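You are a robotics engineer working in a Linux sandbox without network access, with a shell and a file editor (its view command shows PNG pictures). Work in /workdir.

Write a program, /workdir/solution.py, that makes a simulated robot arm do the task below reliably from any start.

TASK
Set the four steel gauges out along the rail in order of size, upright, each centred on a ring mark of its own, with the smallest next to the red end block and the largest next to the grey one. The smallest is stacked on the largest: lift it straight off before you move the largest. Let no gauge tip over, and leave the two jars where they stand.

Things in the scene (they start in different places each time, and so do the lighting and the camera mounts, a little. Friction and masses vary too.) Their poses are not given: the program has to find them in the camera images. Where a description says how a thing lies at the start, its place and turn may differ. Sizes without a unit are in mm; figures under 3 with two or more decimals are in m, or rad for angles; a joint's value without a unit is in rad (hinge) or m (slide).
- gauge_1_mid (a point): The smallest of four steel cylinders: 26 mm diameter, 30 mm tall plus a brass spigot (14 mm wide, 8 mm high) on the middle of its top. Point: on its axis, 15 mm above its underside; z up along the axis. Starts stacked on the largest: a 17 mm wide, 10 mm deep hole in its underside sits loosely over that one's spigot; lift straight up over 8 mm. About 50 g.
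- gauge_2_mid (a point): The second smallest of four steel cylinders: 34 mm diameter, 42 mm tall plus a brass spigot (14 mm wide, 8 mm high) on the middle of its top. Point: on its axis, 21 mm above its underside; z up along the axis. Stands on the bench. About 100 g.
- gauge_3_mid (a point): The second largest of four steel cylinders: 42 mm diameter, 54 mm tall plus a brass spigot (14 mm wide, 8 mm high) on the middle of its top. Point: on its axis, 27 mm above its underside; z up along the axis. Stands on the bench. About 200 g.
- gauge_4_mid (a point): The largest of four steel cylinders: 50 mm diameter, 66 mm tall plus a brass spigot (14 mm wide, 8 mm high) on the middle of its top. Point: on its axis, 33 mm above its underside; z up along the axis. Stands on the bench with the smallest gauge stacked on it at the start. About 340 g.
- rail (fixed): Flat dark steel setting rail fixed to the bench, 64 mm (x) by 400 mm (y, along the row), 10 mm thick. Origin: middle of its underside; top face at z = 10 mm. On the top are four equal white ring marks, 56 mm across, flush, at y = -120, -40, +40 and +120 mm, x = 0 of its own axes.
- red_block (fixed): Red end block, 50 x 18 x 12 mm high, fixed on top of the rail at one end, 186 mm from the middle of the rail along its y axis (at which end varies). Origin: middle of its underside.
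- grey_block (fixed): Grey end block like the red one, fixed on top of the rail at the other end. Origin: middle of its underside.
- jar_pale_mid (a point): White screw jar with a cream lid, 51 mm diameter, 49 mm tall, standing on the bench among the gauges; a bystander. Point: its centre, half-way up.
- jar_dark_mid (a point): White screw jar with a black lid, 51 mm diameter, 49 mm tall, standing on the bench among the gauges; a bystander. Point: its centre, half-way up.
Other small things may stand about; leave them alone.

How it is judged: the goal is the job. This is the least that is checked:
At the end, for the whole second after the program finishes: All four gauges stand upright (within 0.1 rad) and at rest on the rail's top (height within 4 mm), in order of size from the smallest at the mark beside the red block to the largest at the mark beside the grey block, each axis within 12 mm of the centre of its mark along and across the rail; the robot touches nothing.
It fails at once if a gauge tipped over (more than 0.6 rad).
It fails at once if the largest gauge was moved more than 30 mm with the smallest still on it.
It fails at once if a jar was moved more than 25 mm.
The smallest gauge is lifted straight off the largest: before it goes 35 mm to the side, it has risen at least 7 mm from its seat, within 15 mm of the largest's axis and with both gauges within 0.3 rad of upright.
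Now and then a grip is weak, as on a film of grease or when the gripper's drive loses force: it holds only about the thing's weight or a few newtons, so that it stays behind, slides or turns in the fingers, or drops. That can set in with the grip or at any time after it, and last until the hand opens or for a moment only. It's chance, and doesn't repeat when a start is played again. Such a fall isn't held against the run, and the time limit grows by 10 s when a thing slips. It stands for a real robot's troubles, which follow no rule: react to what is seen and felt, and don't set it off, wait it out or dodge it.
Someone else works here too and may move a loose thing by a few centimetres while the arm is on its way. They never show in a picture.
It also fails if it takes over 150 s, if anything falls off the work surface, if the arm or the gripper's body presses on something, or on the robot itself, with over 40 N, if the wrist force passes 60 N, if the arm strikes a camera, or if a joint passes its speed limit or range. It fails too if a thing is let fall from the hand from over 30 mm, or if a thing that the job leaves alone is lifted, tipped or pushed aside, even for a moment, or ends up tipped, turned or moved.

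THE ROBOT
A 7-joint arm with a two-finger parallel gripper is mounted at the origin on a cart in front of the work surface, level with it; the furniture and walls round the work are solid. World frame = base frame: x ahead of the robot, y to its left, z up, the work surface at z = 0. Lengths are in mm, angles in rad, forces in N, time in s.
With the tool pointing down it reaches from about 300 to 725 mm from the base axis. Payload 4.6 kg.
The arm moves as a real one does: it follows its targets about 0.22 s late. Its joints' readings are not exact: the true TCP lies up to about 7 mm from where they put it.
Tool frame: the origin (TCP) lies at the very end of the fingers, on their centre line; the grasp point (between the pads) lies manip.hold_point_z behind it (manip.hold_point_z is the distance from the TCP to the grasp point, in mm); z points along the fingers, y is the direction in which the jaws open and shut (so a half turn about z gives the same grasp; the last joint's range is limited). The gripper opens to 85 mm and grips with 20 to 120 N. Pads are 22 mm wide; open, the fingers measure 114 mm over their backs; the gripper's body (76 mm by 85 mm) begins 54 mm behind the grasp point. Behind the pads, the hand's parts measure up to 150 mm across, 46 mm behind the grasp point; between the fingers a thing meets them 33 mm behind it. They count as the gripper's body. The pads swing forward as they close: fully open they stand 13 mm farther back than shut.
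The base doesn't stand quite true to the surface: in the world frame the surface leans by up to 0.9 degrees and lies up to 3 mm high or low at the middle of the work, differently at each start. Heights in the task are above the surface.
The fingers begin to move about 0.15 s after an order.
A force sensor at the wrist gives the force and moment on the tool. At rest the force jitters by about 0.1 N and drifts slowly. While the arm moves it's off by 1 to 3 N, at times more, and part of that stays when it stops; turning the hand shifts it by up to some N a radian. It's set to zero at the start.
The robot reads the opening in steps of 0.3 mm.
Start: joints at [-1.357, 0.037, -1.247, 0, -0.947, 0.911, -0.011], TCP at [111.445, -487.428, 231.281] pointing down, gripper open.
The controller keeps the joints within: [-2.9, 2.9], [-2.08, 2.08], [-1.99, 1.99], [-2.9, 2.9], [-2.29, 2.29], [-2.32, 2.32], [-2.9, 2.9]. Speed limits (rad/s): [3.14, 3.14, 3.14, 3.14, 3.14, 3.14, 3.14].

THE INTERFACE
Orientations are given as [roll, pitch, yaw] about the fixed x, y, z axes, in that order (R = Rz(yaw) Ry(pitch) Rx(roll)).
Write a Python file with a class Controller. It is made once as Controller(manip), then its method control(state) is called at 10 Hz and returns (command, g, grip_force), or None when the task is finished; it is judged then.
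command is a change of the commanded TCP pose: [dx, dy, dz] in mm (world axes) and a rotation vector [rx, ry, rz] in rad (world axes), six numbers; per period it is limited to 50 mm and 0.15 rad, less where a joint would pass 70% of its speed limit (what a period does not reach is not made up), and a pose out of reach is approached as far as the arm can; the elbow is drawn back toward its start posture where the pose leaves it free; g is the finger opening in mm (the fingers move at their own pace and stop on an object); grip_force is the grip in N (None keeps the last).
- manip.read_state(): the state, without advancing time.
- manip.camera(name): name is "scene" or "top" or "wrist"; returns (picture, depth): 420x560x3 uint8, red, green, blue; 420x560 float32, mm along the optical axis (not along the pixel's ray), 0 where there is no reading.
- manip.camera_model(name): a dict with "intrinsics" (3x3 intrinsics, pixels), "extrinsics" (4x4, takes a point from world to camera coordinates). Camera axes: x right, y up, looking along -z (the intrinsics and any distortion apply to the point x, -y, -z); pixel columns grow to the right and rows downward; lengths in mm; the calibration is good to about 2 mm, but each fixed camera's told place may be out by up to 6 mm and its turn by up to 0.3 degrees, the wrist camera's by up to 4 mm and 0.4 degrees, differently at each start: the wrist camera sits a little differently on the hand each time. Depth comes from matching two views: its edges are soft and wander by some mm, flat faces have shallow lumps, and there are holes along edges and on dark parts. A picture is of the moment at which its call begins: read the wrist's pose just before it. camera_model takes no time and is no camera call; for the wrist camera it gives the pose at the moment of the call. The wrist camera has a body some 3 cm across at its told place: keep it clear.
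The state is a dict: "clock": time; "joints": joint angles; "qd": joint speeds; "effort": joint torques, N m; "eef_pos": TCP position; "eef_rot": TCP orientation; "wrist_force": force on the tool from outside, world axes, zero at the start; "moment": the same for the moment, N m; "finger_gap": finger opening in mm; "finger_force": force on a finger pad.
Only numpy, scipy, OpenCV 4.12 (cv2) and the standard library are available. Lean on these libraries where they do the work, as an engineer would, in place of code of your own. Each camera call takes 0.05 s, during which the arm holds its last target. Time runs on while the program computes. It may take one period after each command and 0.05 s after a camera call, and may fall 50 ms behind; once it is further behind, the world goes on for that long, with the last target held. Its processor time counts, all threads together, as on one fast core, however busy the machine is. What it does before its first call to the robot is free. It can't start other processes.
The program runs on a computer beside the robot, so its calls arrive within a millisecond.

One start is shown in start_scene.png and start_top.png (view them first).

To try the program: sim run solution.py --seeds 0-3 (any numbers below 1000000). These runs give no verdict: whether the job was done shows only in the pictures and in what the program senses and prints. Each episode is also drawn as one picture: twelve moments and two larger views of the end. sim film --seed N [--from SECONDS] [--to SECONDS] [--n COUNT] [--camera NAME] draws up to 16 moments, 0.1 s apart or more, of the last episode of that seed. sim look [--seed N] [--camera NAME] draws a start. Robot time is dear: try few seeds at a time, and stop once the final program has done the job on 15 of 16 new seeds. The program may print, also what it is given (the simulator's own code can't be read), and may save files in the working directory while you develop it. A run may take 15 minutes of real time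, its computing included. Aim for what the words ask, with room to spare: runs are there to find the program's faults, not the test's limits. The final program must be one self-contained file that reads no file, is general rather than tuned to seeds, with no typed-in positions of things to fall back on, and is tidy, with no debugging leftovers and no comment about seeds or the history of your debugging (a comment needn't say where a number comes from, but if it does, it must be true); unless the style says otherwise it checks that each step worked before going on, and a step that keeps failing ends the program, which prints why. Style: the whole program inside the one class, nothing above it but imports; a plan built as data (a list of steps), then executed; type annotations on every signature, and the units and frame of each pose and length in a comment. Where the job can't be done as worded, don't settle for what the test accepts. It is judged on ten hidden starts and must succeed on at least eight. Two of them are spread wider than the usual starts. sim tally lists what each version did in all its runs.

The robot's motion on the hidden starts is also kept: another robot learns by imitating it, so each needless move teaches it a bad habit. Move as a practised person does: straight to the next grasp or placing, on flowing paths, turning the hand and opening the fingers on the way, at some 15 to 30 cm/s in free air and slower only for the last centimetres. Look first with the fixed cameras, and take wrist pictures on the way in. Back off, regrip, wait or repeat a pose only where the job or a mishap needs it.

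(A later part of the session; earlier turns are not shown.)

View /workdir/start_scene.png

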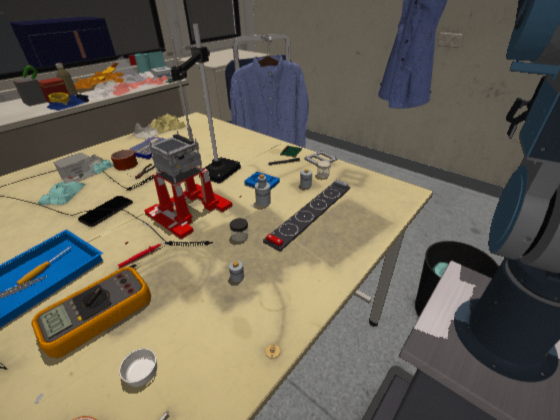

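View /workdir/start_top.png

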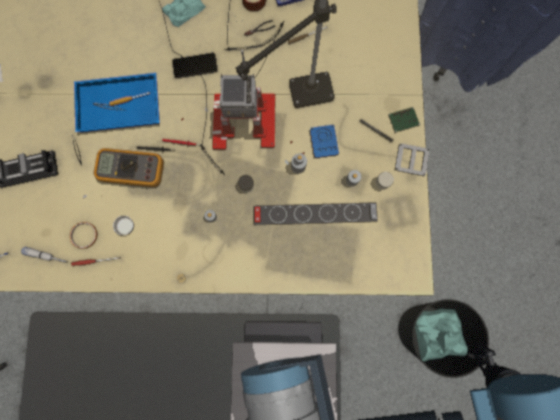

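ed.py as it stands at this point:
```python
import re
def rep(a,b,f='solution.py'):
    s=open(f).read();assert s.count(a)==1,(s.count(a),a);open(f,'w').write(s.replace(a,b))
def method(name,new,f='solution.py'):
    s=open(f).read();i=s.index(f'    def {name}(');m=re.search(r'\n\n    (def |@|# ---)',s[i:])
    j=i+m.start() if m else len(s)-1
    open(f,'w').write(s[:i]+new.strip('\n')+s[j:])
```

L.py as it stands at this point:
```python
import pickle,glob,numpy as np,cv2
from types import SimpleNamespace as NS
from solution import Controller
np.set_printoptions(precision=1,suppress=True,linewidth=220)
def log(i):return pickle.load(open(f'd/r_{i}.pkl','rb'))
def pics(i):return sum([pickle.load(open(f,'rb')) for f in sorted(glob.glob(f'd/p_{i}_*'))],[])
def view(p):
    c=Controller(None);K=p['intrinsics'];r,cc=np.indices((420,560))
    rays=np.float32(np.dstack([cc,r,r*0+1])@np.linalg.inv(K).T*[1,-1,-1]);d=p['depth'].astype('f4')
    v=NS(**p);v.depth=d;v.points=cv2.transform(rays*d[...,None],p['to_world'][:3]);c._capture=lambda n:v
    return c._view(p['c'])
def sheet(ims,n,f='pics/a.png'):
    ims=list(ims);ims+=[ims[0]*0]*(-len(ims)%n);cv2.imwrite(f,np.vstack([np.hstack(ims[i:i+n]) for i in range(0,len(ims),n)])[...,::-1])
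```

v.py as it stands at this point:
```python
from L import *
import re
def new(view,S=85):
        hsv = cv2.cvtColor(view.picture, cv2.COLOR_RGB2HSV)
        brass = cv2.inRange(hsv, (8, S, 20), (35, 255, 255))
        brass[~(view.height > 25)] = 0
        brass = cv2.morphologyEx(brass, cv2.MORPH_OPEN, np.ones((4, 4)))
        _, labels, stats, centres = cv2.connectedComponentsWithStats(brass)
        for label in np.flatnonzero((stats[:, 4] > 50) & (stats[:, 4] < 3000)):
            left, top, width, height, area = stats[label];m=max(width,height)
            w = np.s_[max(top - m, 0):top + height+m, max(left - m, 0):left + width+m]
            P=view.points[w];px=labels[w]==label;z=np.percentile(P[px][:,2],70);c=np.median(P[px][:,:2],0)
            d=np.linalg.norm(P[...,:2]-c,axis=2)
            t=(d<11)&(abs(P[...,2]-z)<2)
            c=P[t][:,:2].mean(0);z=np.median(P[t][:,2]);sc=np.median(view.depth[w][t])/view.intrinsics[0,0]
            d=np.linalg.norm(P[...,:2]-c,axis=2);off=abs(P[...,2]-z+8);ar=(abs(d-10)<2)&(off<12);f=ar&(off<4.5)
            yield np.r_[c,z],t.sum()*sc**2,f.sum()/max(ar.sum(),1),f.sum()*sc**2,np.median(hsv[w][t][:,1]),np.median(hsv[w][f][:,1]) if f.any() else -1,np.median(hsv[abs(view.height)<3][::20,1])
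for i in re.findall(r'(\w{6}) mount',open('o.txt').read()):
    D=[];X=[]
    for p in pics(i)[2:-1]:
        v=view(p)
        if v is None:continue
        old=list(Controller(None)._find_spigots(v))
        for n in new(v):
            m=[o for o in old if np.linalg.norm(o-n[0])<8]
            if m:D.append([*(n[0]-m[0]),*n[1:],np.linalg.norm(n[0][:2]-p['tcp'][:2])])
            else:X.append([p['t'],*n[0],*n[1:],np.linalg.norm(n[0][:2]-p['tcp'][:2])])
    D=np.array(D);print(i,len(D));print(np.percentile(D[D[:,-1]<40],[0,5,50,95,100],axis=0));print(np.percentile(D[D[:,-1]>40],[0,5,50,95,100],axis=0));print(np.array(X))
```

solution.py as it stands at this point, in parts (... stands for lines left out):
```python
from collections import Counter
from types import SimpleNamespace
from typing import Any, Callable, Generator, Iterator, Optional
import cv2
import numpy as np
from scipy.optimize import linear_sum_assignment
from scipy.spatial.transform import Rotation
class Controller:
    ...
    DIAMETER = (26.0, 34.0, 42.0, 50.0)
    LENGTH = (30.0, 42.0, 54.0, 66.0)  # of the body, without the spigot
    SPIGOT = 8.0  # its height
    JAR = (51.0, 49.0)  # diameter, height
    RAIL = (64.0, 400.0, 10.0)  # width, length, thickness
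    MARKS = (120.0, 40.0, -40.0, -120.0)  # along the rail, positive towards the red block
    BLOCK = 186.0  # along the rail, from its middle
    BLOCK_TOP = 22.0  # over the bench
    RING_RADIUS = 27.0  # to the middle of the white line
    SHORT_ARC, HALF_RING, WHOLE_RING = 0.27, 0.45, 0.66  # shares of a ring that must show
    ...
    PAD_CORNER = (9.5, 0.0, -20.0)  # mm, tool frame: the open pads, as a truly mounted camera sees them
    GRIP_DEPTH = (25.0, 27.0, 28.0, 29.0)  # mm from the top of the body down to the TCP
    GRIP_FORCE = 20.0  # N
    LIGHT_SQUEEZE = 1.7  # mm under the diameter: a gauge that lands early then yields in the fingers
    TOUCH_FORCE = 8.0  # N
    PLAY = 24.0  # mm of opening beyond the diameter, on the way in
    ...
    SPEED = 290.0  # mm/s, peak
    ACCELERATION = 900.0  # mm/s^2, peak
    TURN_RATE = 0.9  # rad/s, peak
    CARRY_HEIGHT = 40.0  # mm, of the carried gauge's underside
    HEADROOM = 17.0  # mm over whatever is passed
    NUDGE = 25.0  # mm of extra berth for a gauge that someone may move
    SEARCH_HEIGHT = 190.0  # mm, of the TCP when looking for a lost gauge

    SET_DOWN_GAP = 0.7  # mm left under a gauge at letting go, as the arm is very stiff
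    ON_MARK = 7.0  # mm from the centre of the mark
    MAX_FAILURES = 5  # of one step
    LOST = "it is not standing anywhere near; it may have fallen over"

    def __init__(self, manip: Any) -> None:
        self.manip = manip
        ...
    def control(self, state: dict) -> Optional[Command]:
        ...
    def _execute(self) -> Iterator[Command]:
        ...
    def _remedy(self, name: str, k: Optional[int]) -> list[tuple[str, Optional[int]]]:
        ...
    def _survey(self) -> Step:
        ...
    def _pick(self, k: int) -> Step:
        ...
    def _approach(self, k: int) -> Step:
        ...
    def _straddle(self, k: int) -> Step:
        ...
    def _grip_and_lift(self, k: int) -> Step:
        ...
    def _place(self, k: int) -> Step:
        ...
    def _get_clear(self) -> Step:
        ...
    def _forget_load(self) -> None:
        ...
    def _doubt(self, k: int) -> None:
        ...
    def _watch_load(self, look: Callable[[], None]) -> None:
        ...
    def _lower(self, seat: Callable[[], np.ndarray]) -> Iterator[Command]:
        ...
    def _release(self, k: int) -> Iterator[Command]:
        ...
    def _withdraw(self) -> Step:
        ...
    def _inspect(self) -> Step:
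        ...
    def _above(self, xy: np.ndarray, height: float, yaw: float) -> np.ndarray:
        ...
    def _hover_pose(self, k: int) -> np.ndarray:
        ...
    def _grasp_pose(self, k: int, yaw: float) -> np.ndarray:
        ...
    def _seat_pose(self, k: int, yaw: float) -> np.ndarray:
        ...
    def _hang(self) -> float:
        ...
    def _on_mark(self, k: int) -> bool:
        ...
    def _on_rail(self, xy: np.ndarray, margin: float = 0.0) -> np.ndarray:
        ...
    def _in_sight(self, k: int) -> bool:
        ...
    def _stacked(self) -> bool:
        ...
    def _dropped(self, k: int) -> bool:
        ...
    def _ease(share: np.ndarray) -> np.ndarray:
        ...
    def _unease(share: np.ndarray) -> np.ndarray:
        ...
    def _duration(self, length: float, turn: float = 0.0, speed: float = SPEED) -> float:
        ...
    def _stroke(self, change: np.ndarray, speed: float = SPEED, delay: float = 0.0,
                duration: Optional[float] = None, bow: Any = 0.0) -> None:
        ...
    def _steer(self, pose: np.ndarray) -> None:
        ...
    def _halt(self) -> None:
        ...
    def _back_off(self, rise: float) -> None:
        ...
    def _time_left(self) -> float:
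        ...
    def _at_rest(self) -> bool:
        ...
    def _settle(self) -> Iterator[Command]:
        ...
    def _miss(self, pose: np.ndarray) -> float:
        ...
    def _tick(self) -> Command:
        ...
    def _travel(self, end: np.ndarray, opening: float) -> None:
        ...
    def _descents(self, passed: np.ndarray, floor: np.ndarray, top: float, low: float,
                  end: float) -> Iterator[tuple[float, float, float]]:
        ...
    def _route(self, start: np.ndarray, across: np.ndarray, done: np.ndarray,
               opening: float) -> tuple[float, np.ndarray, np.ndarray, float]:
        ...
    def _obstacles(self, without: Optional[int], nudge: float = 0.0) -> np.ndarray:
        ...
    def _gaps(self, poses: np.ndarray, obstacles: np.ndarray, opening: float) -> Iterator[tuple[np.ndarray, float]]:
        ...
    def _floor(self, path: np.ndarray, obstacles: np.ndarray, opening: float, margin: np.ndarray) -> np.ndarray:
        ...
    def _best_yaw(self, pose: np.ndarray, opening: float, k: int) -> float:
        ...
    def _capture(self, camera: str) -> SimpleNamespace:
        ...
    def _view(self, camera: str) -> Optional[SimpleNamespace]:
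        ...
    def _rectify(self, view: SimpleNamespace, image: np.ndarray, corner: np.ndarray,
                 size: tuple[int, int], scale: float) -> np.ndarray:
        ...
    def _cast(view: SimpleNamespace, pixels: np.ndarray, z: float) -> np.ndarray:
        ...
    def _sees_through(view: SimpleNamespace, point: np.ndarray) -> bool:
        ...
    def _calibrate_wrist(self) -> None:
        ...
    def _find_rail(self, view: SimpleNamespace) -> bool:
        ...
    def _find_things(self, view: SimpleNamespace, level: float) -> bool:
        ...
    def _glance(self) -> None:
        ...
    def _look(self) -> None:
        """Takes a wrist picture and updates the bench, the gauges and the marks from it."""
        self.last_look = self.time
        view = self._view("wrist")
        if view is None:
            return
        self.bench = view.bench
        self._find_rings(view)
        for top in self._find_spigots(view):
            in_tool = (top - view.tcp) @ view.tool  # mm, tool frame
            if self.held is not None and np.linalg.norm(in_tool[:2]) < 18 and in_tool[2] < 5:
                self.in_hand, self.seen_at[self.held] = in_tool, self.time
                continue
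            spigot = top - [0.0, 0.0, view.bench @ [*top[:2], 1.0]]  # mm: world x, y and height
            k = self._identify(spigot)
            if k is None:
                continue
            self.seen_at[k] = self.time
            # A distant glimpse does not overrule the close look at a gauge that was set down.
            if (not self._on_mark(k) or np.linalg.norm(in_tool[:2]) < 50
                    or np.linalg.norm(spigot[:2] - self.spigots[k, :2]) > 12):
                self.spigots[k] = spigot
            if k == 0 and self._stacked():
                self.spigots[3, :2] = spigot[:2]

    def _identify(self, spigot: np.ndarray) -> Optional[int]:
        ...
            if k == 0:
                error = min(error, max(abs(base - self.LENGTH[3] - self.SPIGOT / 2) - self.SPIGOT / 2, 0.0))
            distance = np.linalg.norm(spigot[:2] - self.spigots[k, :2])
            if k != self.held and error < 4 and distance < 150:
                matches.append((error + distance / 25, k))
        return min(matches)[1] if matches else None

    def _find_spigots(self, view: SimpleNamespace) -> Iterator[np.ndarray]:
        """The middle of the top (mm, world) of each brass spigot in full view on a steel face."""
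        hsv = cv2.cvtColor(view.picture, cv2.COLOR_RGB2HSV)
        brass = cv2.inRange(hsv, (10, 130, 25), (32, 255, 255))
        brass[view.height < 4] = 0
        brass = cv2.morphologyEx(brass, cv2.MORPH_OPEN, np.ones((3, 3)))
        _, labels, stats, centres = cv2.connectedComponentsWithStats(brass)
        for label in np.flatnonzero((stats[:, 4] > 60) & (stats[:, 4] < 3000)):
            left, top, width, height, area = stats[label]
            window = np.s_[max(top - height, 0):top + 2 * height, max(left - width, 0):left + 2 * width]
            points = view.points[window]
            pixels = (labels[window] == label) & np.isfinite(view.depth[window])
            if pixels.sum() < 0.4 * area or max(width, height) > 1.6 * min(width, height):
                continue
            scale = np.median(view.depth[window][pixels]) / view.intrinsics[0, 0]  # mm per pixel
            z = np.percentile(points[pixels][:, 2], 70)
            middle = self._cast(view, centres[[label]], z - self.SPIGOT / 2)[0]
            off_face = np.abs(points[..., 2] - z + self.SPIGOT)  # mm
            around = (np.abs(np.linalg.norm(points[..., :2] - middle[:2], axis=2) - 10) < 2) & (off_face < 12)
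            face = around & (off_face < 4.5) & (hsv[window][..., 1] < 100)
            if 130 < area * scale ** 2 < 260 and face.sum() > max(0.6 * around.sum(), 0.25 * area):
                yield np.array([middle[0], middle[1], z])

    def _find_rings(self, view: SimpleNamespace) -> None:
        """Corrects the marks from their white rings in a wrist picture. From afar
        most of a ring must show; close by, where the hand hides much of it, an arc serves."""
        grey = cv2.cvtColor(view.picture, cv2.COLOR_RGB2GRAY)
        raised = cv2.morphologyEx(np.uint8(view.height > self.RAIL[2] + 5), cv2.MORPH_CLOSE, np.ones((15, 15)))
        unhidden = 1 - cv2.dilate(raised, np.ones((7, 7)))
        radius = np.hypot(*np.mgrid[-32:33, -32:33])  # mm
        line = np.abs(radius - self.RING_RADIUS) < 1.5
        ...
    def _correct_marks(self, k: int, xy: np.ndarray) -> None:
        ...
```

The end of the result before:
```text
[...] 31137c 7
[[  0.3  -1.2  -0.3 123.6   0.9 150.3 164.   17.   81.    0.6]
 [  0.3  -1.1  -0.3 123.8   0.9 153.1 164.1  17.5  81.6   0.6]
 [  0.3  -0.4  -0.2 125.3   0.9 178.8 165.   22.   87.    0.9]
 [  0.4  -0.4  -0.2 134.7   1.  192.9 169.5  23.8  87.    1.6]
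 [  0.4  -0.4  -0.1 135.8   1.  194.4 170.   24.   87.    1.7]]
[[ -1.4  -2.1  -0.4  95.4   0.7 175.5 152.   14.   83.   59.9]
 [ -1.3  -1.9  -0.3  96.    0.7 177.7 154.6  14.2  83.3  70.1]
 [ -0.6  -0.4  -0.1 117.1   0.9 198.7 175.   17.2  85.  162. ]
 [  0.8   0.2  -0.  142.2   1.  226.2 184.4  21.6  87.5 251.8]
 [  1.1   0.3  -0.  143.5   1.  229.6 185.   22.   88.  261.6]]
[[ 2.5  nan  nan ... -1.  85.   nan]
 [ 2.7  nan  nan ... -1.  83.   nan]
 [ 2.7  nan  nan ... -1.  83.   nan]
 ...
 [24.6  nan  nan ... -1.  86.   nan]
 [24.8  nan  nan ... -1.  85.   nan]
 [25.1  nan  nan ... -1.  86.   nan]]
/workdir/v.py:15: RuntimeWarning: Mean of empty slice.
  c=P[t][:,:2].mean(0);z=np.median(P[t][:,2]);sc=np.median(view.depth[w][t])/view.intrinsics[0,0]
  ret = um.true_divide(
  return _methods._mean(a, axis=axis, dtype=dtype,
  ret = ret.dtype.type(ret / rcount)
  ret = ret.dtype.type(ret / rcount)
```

```bash
cd /workdir; sed -i 's/np.ones((4, 4))/np.ones((3, 3))/; s/print(np.array(X))/np.set_printoptions(threshold=9999);print(np.array(X))/' v.py; python3 v.py 2>&1 | grep -v "Warn\|ret\|c=P"
```

```text
3cca61 184
[[ -0.8  -1.6  -0.5  90.5   0.8 109.3 177.   16.   75.    0.2]
 [ -0.1  -1.3  -0.3 116.4   0.8 147.1 178.   17.   75.8   0.4]
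 [  0.4  -1.   -0.2 123.5   1.  151.9 181.   18.   80.    1. ]
 [  0.7  -0.3  -0.1 128.8   1.  185.  183.   19.   88.   30.8]
 [  0.8   0.4  -0.1 130.5   1.  201.4 186.   20.   89.   33.9]]
[[ -2.8  -2.7  -0.4  76.2   0.6 118.8 164.   15.   75.   53. ]
 [ -1.6  -1.9  -0.3 113.2   0.8 148.9 168.   15.   76.   62. ]
 [  0.4  -0.2  -0.3 137.8   1.  204.8 179.   17.   79.  101. ]
 [  2.1   0.9  -0.1 153.3   1.  226.3 181.   18.8  82.  165.8]
 [  3.5   1.4   0.  166.5   1.  242.6 183.   19.   86.  256.5]]
[[   1.9  547.1  -64.9  110.2  106.7    0.6  188.5  180.    18.    69.   326.4]
 [   2.2  548.9  -65.   110.4  104.7    0.7  186.5  179.    17.    77.   256.2]
 [   5.2  555.2  -66.9   81.3   27.6    1.   152.7  179.    18.    80.     5.9]
 [   5.7  659.7 -123.2   70.7  102.7    1.   142.9  178.    17.    80.   175.7]
 [   9.2  649.   417.2   43.3   76.9    0.5   72.   233.   238.    80.   240.5]
 [   9.7  506.4  416.2   62.2    3.2    0.9   25.1  182.    18.    85.    56.8]
 [   9.9  508.2  423.2   58.    63.9    0.9  106.3  183.    19.    87.    37.3]
 [  10.2  509.   423.3   58.    88.1    0.9  112.6  183.    19.    87.    32.3]
 [  12.1  642.5  461.7   39.7   53.3    0.4   35.2  235.   239.    88.   137.1]
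 [  13.6  715.9  405.5   38.5   86.     0.4   71.2  233.   233.    78.   229.9]
 [  16.2  553.2  -54.6   81.2   11.1    1.    71.   179.    16.    80.   125.3]
 [  17.5  553.7  -70.4   76.6   39.8    0.7   19.8  182.    16.    86.   120.7]
 [  19.1  560.   -70.9   90.6    1.8    1.     6.5  177.   180.    85.   106.1]
 [  20.1  470.    -5.6   53.8   53.3    0.7  141.4  178.    17.    76.   144.3]
 [  24.4  472.5  -21.2   68.3    0.2    0.8    2.3  183.   179.5   80.    90.7]
 [  26.1  471.   -24.5   68.6    0.4    1.     2.7  181.   180.    80.    90.5]
 [  26.9  464.4  -13.2   54.2   57.1    0.5   93.4  179.    18.    80.    99.9]
 [  27.8  720.9  405.4   48.9  100.     0.4   74.   229.   231.    79.   303.2]
 [  27.9  701.3  409.1   55.   141.6    0.3   72.3  229.   231.    80.   287.9]
 [  28.1  676.4  411.4   54.5  126.     0.3   67.3  229.   235.    81.   271.9]
 [  28.2  653.6  415.6   52.4  123.6    0.3   77.2  230.   235.    81.   260.7]
 [  28.4  646.   420.2   41.9   68.1    0.5   66.9  235.   235.    80.   261.2]]
31137c 84
[[ -0.4  -2.1  -0.3 103.2   0.8 145.3 161.   15.   79.    0.5]
 [  0.1  -1.5  -0.3 118.5   0.8 146.7 161.   15.8  79.    0.6]
 [  0.4  -1.2  -0.2 124.4   1.  168.7 168.   20.   87.    1.2]
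 [  0.7  -0.4  -0.1 130.8   1.  196.4 171.   28.2  92.    4.8]
 [  0.7  -0.2  -0.1 135.8   1.  210.5 171.   30.   92.   24.5]]
[[ -1.8  -2.7  -0.5  90.3   0.6 108.1 152.   12.   80.   40.9]
 [ -1.4  -2.6  -0.4  95.1   0.7 116.3 164.3  13.3  80.3  57.1]
 [ -0.5  -0.7  -0.2 122.3   0.9 185.6 174.   16.   84.  133.8]
 [  1.8   0.6   0.  155.8   1.  227.  184.7  20.7  89.  248.4]
 [  2.1   1.    0.1 163.4   1.  232.6 185.   22.   90.  261.6]]
[[   2.5  621.9   26.7  108.8  106.8    0.5  206.5  176.    18.    85.   324.7]
 [   3.5  624.4   28.8  109.3  110.4    0.8  181.5  160.    31.    87.    72.7]
 [   3.5  829.9  176.2   73.6   71.8    0.3   29.8  102.   214.    87.   325. ]
 [   3.7  624.3   28.3  109.2  127.2    0.8  195.5  151.    29.    87.    31. ]
 [   3.7  828.7  175.3   74.6   67.6    0.4   37.2  100.5  216.    87.   282.6]
 [   4.   623.5   29.1  109.3  126.6    0.9  187.5  156.    27.    88.     6.7]
 [   4.   827.5  175.4   60.1   64.8    0.3   43.9  116.   214.    88.   257.6]
 [   4.2  623.5   28.9  109.4  120.     0.9  177.3  158.    29.    88.     0.7]
 [   4.2  825.8  175.8   54.4   56.     0.5   48.9  221.   223.    88.   249.3]
 [   4.5  623.3   28.7  109.5  123.9    0.9  173.1  158.    30.    88.     2.1]
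 [   4.5  825.9  176.    53.8   56.     0.5   45.8  217.5  222.5   88.   248.5]
 [   4.7  623.3   28.8  109.4  123.3    0.9  170.7  157.    29.    88.     2.2]
 [   4.7  827.2  175.6   57.1   55.6    0.3   39.4  149.   218.    88.   249.1]
 [   5.   828.8  175.9   79.8   65.4    0.4   41.6   99.5  214.    87.   250.2]
 [   5.2  828.7  176.6  100.1   60.6    0.4   40.1   97.5  212.    87.   250.5]
 [   5.5  828.7  176.5   96.4   60.8    0.4   37.1  100.   214.    87.   251. ]
 [   5.7  829.   175.5   79.8   60.9    0.4   43.1  103.   214.    87.   251. ]
 [   6.   623.6   29.1  109.4  121.9    0.9  174.6  156.    27.    88.     1.3]
 [   6.   827.9  174.9   61.4   72.8    0.4   42.6  104.   218.    88.   249.6]
 [   6.2  623.4   29.1  109.5  126.1    0.9  176.1  165.    31.    88.     1.2]
 [   7.   623.5   28.6  109.4  122.2    0.9  186.7  161.    32.    88.     0.9]
 [   7.2  623.5   29.   109.5  127.7    0.9  177.5  167.    30.    88.     1.3]
 [   8.   623.6   28.7  109.5  121.     0.9  184.   158.    32.    88.     1.7]
 [   9.8  625.6   25.6   79.1   34.5    1.   154.8  132.    20.    87.     6.7]
 [  10.   624.2   29.3   79.6  122.6    1.   189.2  134.    22.    85.    28.9]
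 [  10.2  606.6  187.7   73.8    1.4    0.4   14.   176.    38.    83.   144.9]
 [  12.4  443.1   86.1   51.2  124.3    0.9  180.3  161.    23.    83.     1.1]
 [  12.4  417.8   75.6   86.7   36.4    0.4   11.1   84.    87.    83.    28.2]
 [  12.4  417.8   85.    92.6   16.8    0.2    2.4   93.    89.5   83.    25.8]
 [  12.7  426.5   69.3  104.2   18.5    0.2    2.4   90.5   95.    82.    25.4]
 [  14.2  608.2 -239.3   88.4   17.7    0.6    2.5   87.   100.    91.    31.5]
 [  14.2  607.6 -238.6   96.4   24.7    0.6    6.5   81.    88.5   91.    31.7]
 [  14.4  646.8 -247.4   53.7  126.6    1.   171.1  147.    33.    92.     4. ]
 [  14.4  615.8 -256.3   87.9   37.7    0.3    8.1   83.    88.    92.    32.1]
 [  14.7  617.5 -259.2   62.3   28.8    0.4    6.1   87.    85.    92.    32. ]
 [  14.9  618.4 -261.    39.4   21.7    0.6    3.7   85.    94.    92.    31.6]
 [  19.3  441.8    4.6   62.5  116.1    1.   178.9  146.    21.    82.     2.4]
 [  19.6  612.5  185.7   63.7   63.3    0.     0.    31.5   -1.    83.   223.9]
 [  19.8  448.4   84.9   51.8    9.1    0.5   34.   170.    17.    82.    50.8]
 [  20.3  448.2   88.8   46.8   32.7    0.7  105.5  181.    15.    86.   152.4]
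 [  20.6  611.3  192.    68.7  119.7    1.   176.7  159.    25.    86.     7.1]
 [  20.8  610.9  192.1   68.8  128.1    1.   169.8  164.    28.    86.     0.9]
 [  21.3  610.9  191.8   68.9  122.     1.   167.2  167.    26.    86.     1. ]
 [  21.6  611.   192.1   68.8  121.7    1.   174.9  156.    30.    86.     1.2]
 [  21.8  611.   192.3   68.9  125.9    1.   168.8  163.    29.    86.     1.3]
 [  22.1  611.   192.    68.8  128.7    1.   168.2  156.    30.    86.     1.4]
 [  22.3  611.1  191.7   68.8  119.1    1.   175.8  153.    29.    86.     1.8]
 [  22.6  611.1  191.7   68.7  121.2    1.   174.6  152.    28.    86.     1.8]
 [  22.8  610.9  191.9   68.7  121.     1.   182.6  149.    26.    87.     1.5]
 [  23.1  683.7  407.8   49.2  105.9    0.4   68.1  234.   232.    88.   226.7]
 [  23.3  686.1  413.    59.9   48.7    0.     0.   225.    -1.    89.   232.2]
 [  23.6  825.8  177.7   60.8   50.6    0.4    9.6  234.    95.5   89.   216.5]
 [  23.6  576.5  189.1  187.1   12.2    0.6    1.8   94.    92.    89.    33.6]
 [  23.6  685.   413.4   59.3   88.4    0.     0.   225.    -1.    89.   232.8]
 [  23.8  683.3  412.4   58.9  153.8    0.3   60.1  226.   227.    88.   231.2]
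 [  24.1  684.6  407.8   46.    72.6    0.4   62.8  233.   230.    88.   227. ]
 [  24.3  611.   192.3   68.8  118.4    1.   183.3  148.    24.    87.     1. ]
 [  24.6  611.   192.2   68.8  131.6    1.   164.3  163.    29.    86.     0.9]
 [  25.1  610.7  191.9   69.   127.9    1.   165.4  165.    28.    86.     1.1]]
```

```bash
cd /workdir; cat > e12.py <<'E'
from ed import *
method('_find_spigots','''
    def _find_spigots(self, view: SimpleNamespace) -> Iterator[np.ndarray]:
        """The middle of the top (mm, world) of each spigot in a wrist picture. Colour proposes
        places; depth must show a small disc standing proud of a level grey face there."""
        hsv = cv2.cvtColor(view.picture, cv2.COLOR_RGB2HSV)
        brass = cv2.inRange(hsv, (8, 98, 20), (35, 255, 255)) * (view.height > 25)
        _, labels, stats, _ = cv2.connectedComponentsWithStats(cv2.morphologyEx(brass, cv2.MORPH_OPEN, np.ones((3, 3))))
        for label in np.flatnonzero((stats[:, 4] > 50) & (stats[:, 4] < 3000)):
            column, row, width, height, _ = stats[label]
            pad = max(width, height, 20)
            window = np.s_[max(row - pad, 0):row + height + pad, max(column - pad, 0):column + width + pad]
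            points, saturation = view.points[window], hsv[window][..., 1]
            blob = labels[window] == label
            pixel_area = (np.median(view.depth[window][blob]) / view.intrinsics[0, 0]) ** 2  # mm^2
            middle = np.percentile(points[blob][:, 2], 70, method="nearest")  # mm, world z
            middle = np.append(np.median(points[blob][:, :2], axis=0), middle)
            disc = (np.linalg.norm(points[..., :2] - middle[:2], axis=2) < 12) & (np.abs(points[..., 2] - middle[2]) < 2)
            if not 60 < disc.sum() * pixel_area < 190:
                continue
            middle = np.append(points[disc][:, :2].mean(axis=0), np.median(points[disc][:, 2])).astype(float)
            off_face = np.abs(points[..., 2] - middle[2] + self.SPIGOT)  # mm
            around = (np.abs(np.linalg.norm(points[..., :2] - middle[:2], axis=2) - 10) < 2) & (off_face < 12)
            face = around & (off_face < 4.5) & (saturation < np.median(saturation[blob]) - 45)
            if face.sum() > max(0.6 * around.sum(), 60 / pixel_area):
                yield middle
''')
rep('''            middle = np.percentile(points[blob][:, 2], 70, method="nearest")  # mm, world z
            middle = np.append(np.median(points[blob][:, :2], axis=0), middle)
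            disc = (np.linalg.norm(points[..., :2] - middle[:2], axis=2) < 12) & (np.abs(points[..., 2] - middle[2]) < 2)
''','''            xy, z = np.median(points[blob][:, :2], axis=0), np.percentile(points[blob][:, 2], 75)  # mm, world
            disc = (np.linalg.norm(points[..., :2] - xy, axis=2) < 12) & (np.abs(points[..., 2] - z) < 2)
''')
rep("SET_DOWN_GAP = 0.7","SET_DOWN_GAP = 0.8")
E
cp solution.py old.py; python3 e12.py; awk 'length>120{print FILENAME": "FNR}' solution.py; cat > v.py <<'E'
from L import *
import re,old,time
for i in re.findall(r'(\w{6}) mount',open('o.txt').read()):
    L=log(i);lost=[];extra=[];T=[];H=[]
    for p in pics(i)[2:-1]:
        v=view(p)
        if v is None:continue
        o=list(old.Controller(None)._find_spigots(v));t=time.process_time();n=list(Controller(None)._find_spigots(v));T.append(time.process_time()-t)
        lost+=[(p['t'],*a) for a in o if not any(np.linalg.norm(a-b)<6 for b in n)]
        extra+=[(p['t'],*a) for a in n if not any(np.linalg.norm(a-b)<6 for b in o)]
        if p['held'] is not None:H+=[[p['held'],*((a-p['tcp'])@p['tool'])] for a in n if np.linalg.norm(a[:2]-p['tcp'][:2])<9] or [[p['held'],99,99,99]]
    print(i,max(T),'lost',np.array(lost),'extra',np.array(extra),sep='\n');H=np.array(H)
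    for k in set(H[:,0]):print(k,np.percentile(H[H[:,0]==k,1:],[0,50,100],axis=0).T.ravel())
E
python3 v.py
```

```text
3cca61
0.006401912999999926
lost
[[  7.5 553.7 -60.8  82.3]
 [ 19.3 463.6  -8.9  52.4]]
extra
[[   2.2  548.8  -65.1  110.5]
 [   5.7  659.7 -123.2   70.7]
 [   9.9  508.3  423.2   58. ]
 [  10.2  509.1  423.2   58. ]]
0.0 [  0.9   0.9   1.1  -0.2  -0.1   0.  -32.2 -32.2 -32.1]
1.0 [  1.    1.1   1.2  -0.    0.1   0.3 -34.1 -34.  -33.9]
2.0 [  0.3   0.4   0.5  -0.    0.1   0.2 -35.6 -35.5 -35.5]
3.0 [  0.4   0.7   0.9  -0.    0.1   0.2 -36.3 -36.2 -31.1]
31137c
0.004541153999999992
lost
[[  2.7 625.   30.3 109.5]]
extra
[[   3.5  624.4   28.8  109.3]
 [   3.7  624.3   28.4  109.2]
 [   4.   623.5   29.1  109.3]
 [   4.2  623.5   28.9  109.4]
 [   4.5  623.2   28.7  109.5]
 [   4.7  623.3   28.8  109.4]
 [   6.   623.6   29.1  109.4]
 [   6.2  623.4   29.1  109.5]
 [   7.   623.5   28.6  109.4]
 [   7.2  623.4   29.   109.5]
 [   8.   623.6   28.6  109.5]
 [  10.   624.2   29.3   79.7]
 [  12.4  443.1   86.1   51.2]
 [  14.4  646.8 -247.4   53.7]
 [  19.3  441.9    4.6   62.5]
 [  20.6  611.3  192.1   68.7]
 [  20.8  610.9  192.1   68.8]
 [  21.3  610.9  191.8   69. ]
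 [  21.6  611.   192.1   68.8]
 [  21.8  611.   192.3   68.9]
 [  22.1  611.1  192.    68.8]
 [  22.3  611.1  191.7   68.8]
 [  22.6  611.1  191.7   68.7]
 [  22.8  610.9  191.9   68.8]
 [  24.3  611.   192.3   68.8]
 [  24.6  610.9  192.2   68.8]
 [  25.1  610.7  191.9   69. ]]
0.0 [  1.2   1.3   1.4  -0.1   0.1   0.4 -32.3 -32.1 -32.1]
1.0 [  0.5   0.6   0.8   0.1   0.2   0.3 -34.7 -34.7 -34.6]
```

```bash
cd /workdir; rm -f d/p_*; sim run solution.py --seeds 106 | grep -v "drawn\|printed"; sim run solution.py --seeds 200-207 | grep -v "printed"
```

```text
seed 106: ran (28.55 s)
  peaks (forces smoothed over 0.04 s; joint_speed as a share of its limit): {'wrist_N': 16.09, 'joint_speed': 0.31}
    All four gauges stand on their marks.
1 run
seed 200: ran (28.1 s)
  peaks (forces smoothed over 0.04 s; joint_speed as a share of its limit): {'wrist_N': 16.14, 'joint_speed': 0.31}
    All four gauges stand on their marks.
seed 201: ran (27.25 s)
  peaks (forces smoothed over 0.04 s; joint_speed as a share of its limit): {'wrist_N': 15.25, 'joint_speed': 0.3}
    All four gauges stand on their marks.
seed 202: ran (30.95 s)
  peaks (forces smoothed over 0.04 s; joint_speed as a share of its limit): {'wrist_N': 12.79, 'joint_speed': 0.4}
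    All four gauges stand on their marks.
seed 203: ran (27.75 s)
  peaks (forces smoothed over 0.04 s; joint_speed as a share of its limit): {'wrist_N': 16.4, 'joint_speed': 0.29}; upsets: ['gauge_2 was moved 23 mm at 7.4 s']
    All four gauges stand on their marks.
seed 204: ran (27.35 s)
  peaks (forces smoothed over 0.04 s; joint_speed as a share of its limit): {'wrist_N': 15.95, 'joint_speed': 0.31}
    All four gauges stand on their marks.
seed 205: ran (32.05 s)
  peaks (forces smoothed over 0.04 s; joint_speed as a share of its limit): {'wrist_N': 18.76, 'joint_speed': 0.3}; upsets: ['gauge_2 was moved 21 mm at 9.6 s']
    All four gauges stand on their marks.
seed 206: ran (30.3 s)
  peaks (forces smoothed over 0.04 s; joint_speed as a share of its limit): {'wrist_N': 15.62, 'joint_speed': 0.29}; upsets: ['gauge_2 was moved 22 mm at 10.3 s']
    All four gauges stand on their marks.
seed 207: ran (28.05 s)
  peaks (forces smoothed over 0.04 s; joint_speed as a share of its limit): {'wrist_N': 15.66, 'joint_speed': 0.3}; upsets: ['gauge_2 was moved 16 mm at 8.9 s']
    All four gauges stand on their marks.
seed 200 drawn, picture: /workdir/pics/film_75_200.png
seed 201 drawn, picture: /workdir/pics/film_75_201.png
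seed 202 drawn, picture: /workdir/pics/film_75_202.png
seed 203 drawn, picture: /workdir/pics/film_75_203.png
seed 204 drawn, picture: /workdir/pics/film_75_204.png
seed 205 drawn, picture: /workdir/pics/film_75_205.png
seed 206 drawn, picture: /workdir/pics/film_75_206.png
seed 207 drawn, picture: /workdir/pics/film_75_207.png
8 run
```

```bash
cd /workdir; sim run solution.py --seeds 208-215 | grep -v "printed\|drawn"; python3 - <<'E'
import cv2,glob,numpy as np
for b in range(2):
    ims=[]
    for s in range(200+8*b,208+8*b):
        f=cv2.imread(glob.glob(f'pics/film_*_{s}.png')[0])
        a=cv2.resize(np.hstack([f[60:180,60:260],f[510:630,960:1160]]),None,fx=2.4,fy=2.4,interpolation=cv2.INTER_CUBIC)
        a=np.hstack([a,cv2.resize(f[675:,:600],(384,288))]);cv2.putText(a,str(s),(5,25),0,.8,(0,0,255),2);ims.append(a)
    cv2.imwrite(f'pics/{"ab"[b]}.png',np.vstack(ims))
E
```

View /workdir/pics/a.png

View /workdir/pics/b.png

```text
seed 208: ran (28.15 s)
  peaks (forces smoothed over 0.04 s; joint_speed as a share of its limit): {'wrist_N': 16.32, 'joint_speed': 0.31}
    All four gauges stand on their marks.
seed 209: ran (28.05 s)
  peaks (forces smoothed over 0.04 s; joint_speed as a share of its limit): {'wrist_N': 14.51, 'joint_speed': 0.39}
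    All four gauges stand on their marks.
seed 210: ran (30.8 s)
  peaks (forces smoothed over 0.04 s; joint_speed as a share of its limit): {'wrist_N': 15.64, 'joint_speed': 0.32}; upsets: ['gauge_2 was moved 23 mm at 4.8 s']
    All four gauges stand on their marks.
seed 211: ran (32.05 s)
  peaks (forces smoothed over 0.04 s; joint_speed as a share of its limit): {'wrist_N': 15.59, 'joint_speed': 0.34}; upsets: ['gauge_2 was moved 22 mm at 11.1 s']
    All four gauges stand on their marks.
seed 212: ran (28.15 s)
  peaks (forces smoothed over 0.04 s; joint_speed as a share of its limit): {'wrist_N': 17.48, 'joint_speed': 0.35}
    All four gauges stand on their marks.
seed 213: ran (31.05 s)
  peaks (forces smoothed over 0.04 s; joint_speed as a share of its limit): {'wrist_N': 15.21, 'joint_speed': 0.41}
    All four gauges stand on their marks.
seed 214: ran (29.55 s)
  peaks (forces smoothed over 0.04 s; joint_speed as a share of its limit): {'wrist_N': 17.13, 'joint_speed': 0.38}; upsets: ['gauge_2 was moved 24 mm at 9.4 s']
    All four gauges stand on their marks.
seed 215: ran (26.1 s)
  peaks (forces smoothed over 0.04 s; joint_speed as a share of its limit): {'wrist_N': 16.67, 'joint_speed': 0.31}; upsets: ['gauge_2 was moved 25 mm at 5.3 s']
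    All four gauges stand on their marks.
8 run
```

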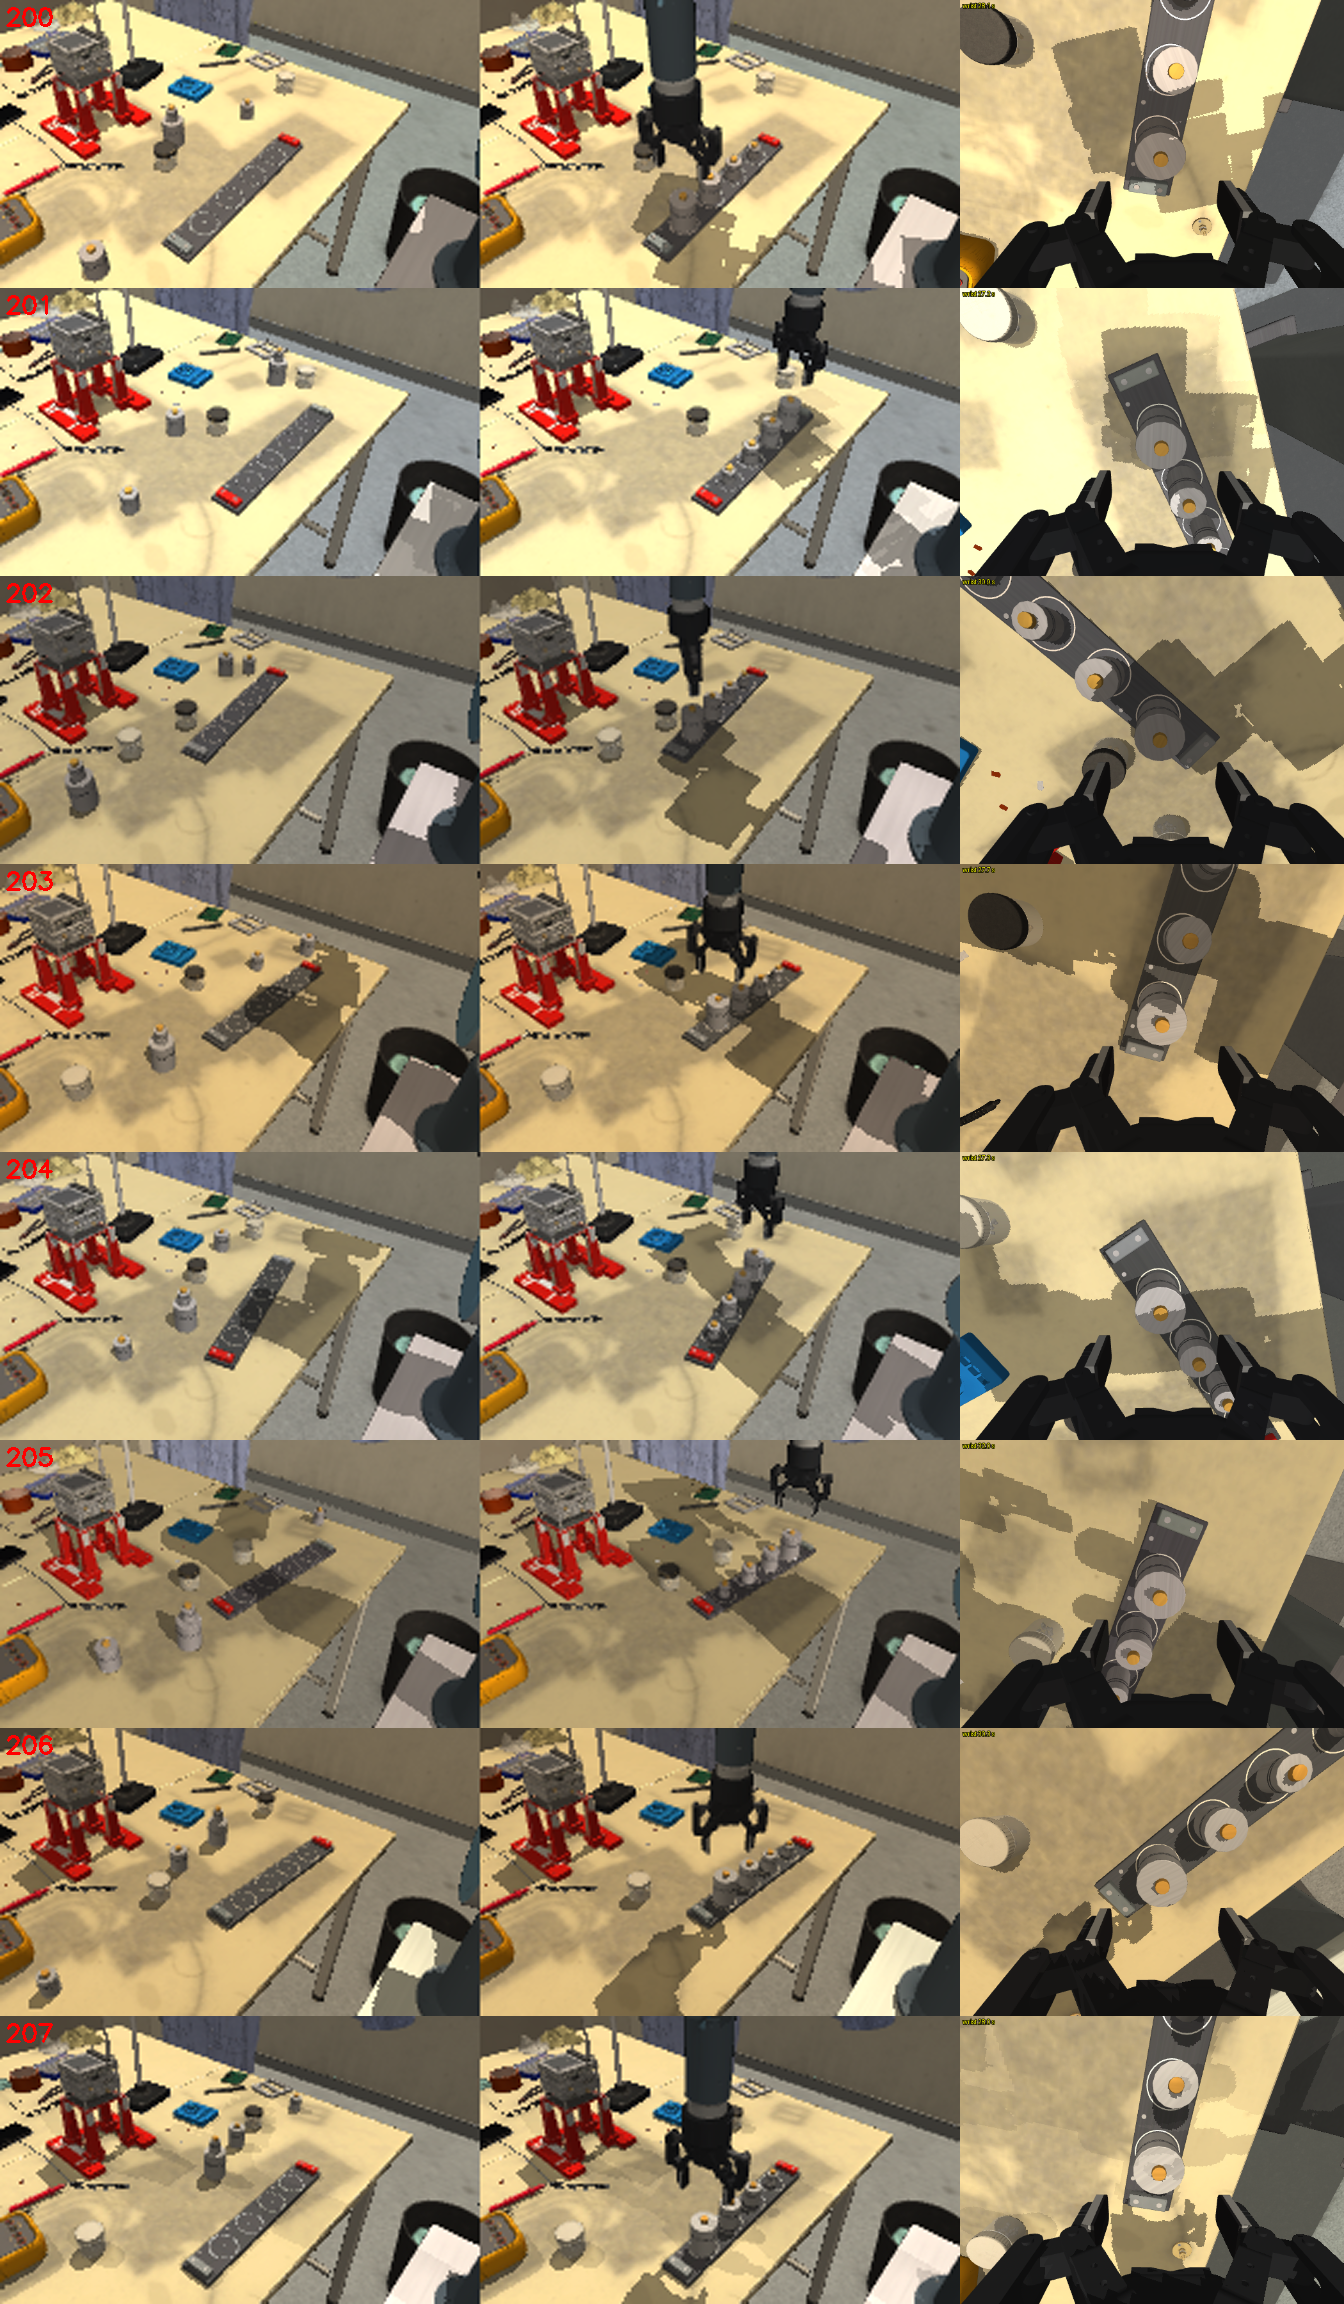

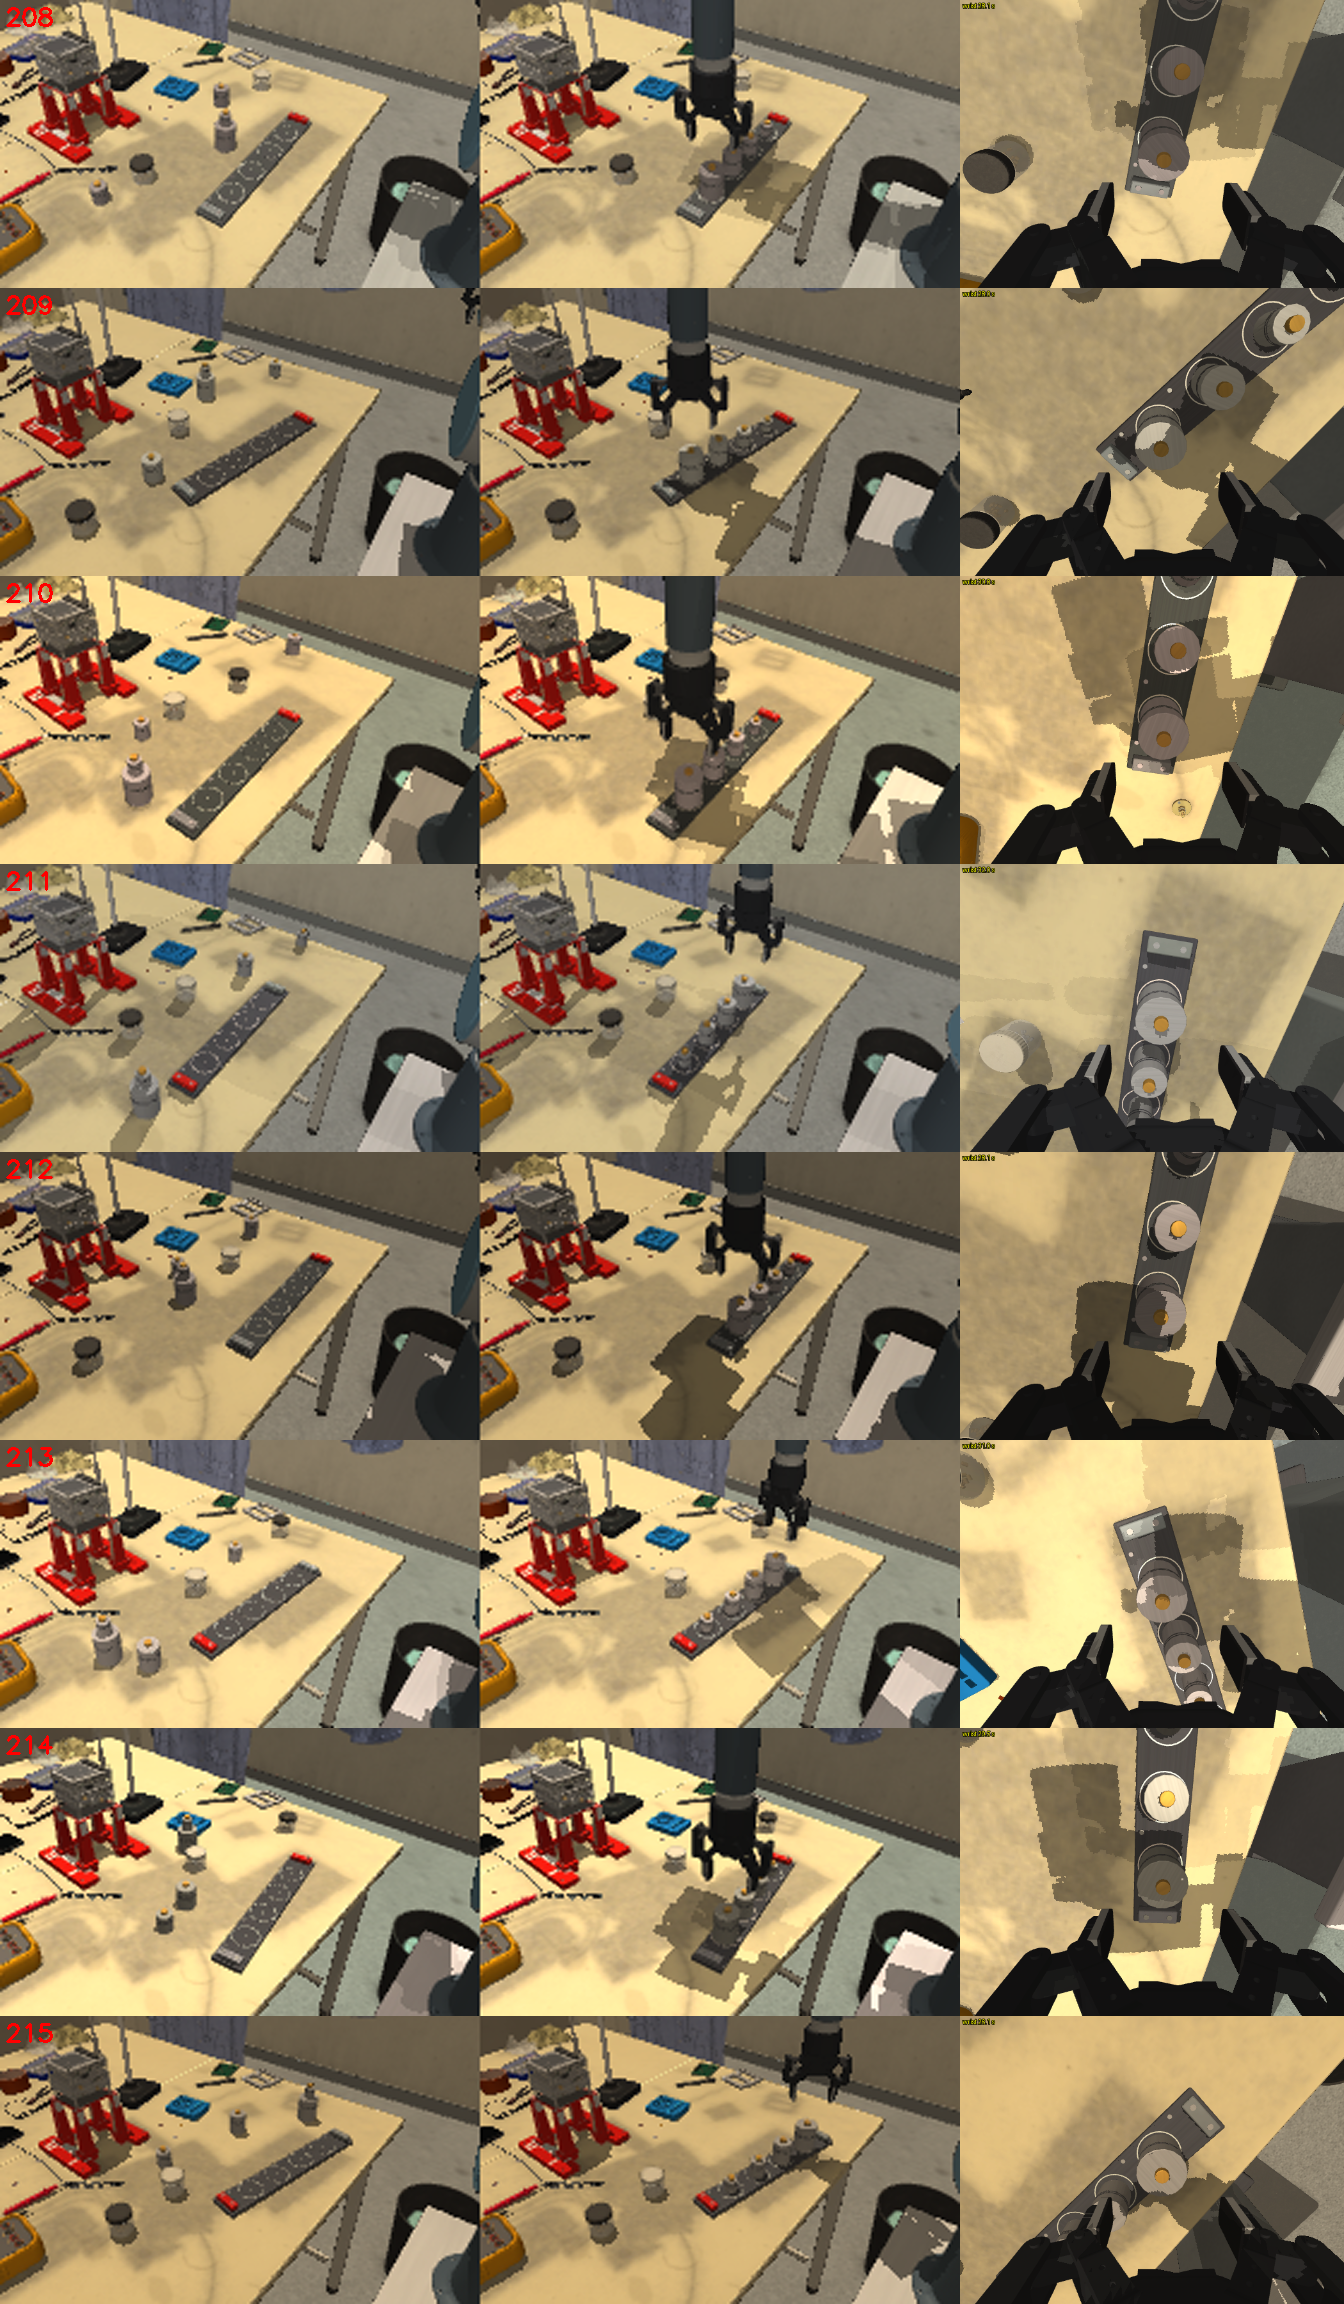

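```bash
cd /workdir; sim tally | cut -c1-220 | tail -40; mkdir -p dev_tools; mv cap.py ex.py dev.py mk.py off.py old.py L.py u.py v.py v2.py s0.py show.py x1.py x2.py ed.py e[0-9]*.py o.txt dev_tools/; rm -rf d __pycache__; ls; python3 -B -c "import solution"; wc -l solution.py
```

```text
versions 1-4: 21 runs
version 5, dev.py: 4 runs, on seeds 4-7; peak wrist force 18 N, highest fall 6 mm, largest shift of a thing to be left alone 0 mm
version 6, dev.py: 8 runs, on seeds 8-15; peak wrist force 61 N, highest fall 9 mm, largest shift of a thing to be left alone 0 mm
version 7, dev.py: 2 runs, on seeds 8,14; peak wrist force 61 N, highest fall 0 mm, largest shift of a thing to be left alone 0 mm
version 8, dev.py: 4 runs, on seeds 16-19; peak wrist force 14 N, highest fall 76 mm, largest shift of a thing to be left alone 0 mm
version 9, dev.py: 4 runs, on seeds 16-19; peak wrist force 61 N, highest fall 53 mm, largest shift of a thing to be left alone 0 mm
version 10, dev.py: 4 runs, on seeds 19-22; peak wrist force 63 N, highest fall 29 mm, largest shift of a thing to be left alone 0 mm
version 11, dev.py: 1 runs, on seeds 14; peak wrist force 43 N, highest fall 0 mm, largest shift of a thing to be left alone 0 mm
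version 12, dev.py: 4 runs, on seeds 19-20,23-24; peak wrist force 61 N, highest fall 28 mm, largest shift of a thing to be left alone 0 mm
version 13, dev.py: 4 runs, on seeds 25-28; peak wrist force 20 N, highest fall 0 mm, largest shift of a thing to be left alone 0 mm
version 14, solution.py: 8 runs, on seeds 100-107; peak wrist force 18 N, highest fall 0 mm, largest shift of a thing to be left alone 0 mm
version 15, dev.py: 2 runs, on seeds 105-106; peak wrist force 16 N, highest fall 0 mm, largest shift of a thing to be left alone 0 mm
version 16, solution.py as it stands: 17 runs, on seeds 106,200-215; peak wrist force 19 N, highest fall 0 mm, largest shift of a thing to be left alone 0 mm
dev_tools
pics
solution.py
start_scene.png
start_top.png
846 solution.py
```

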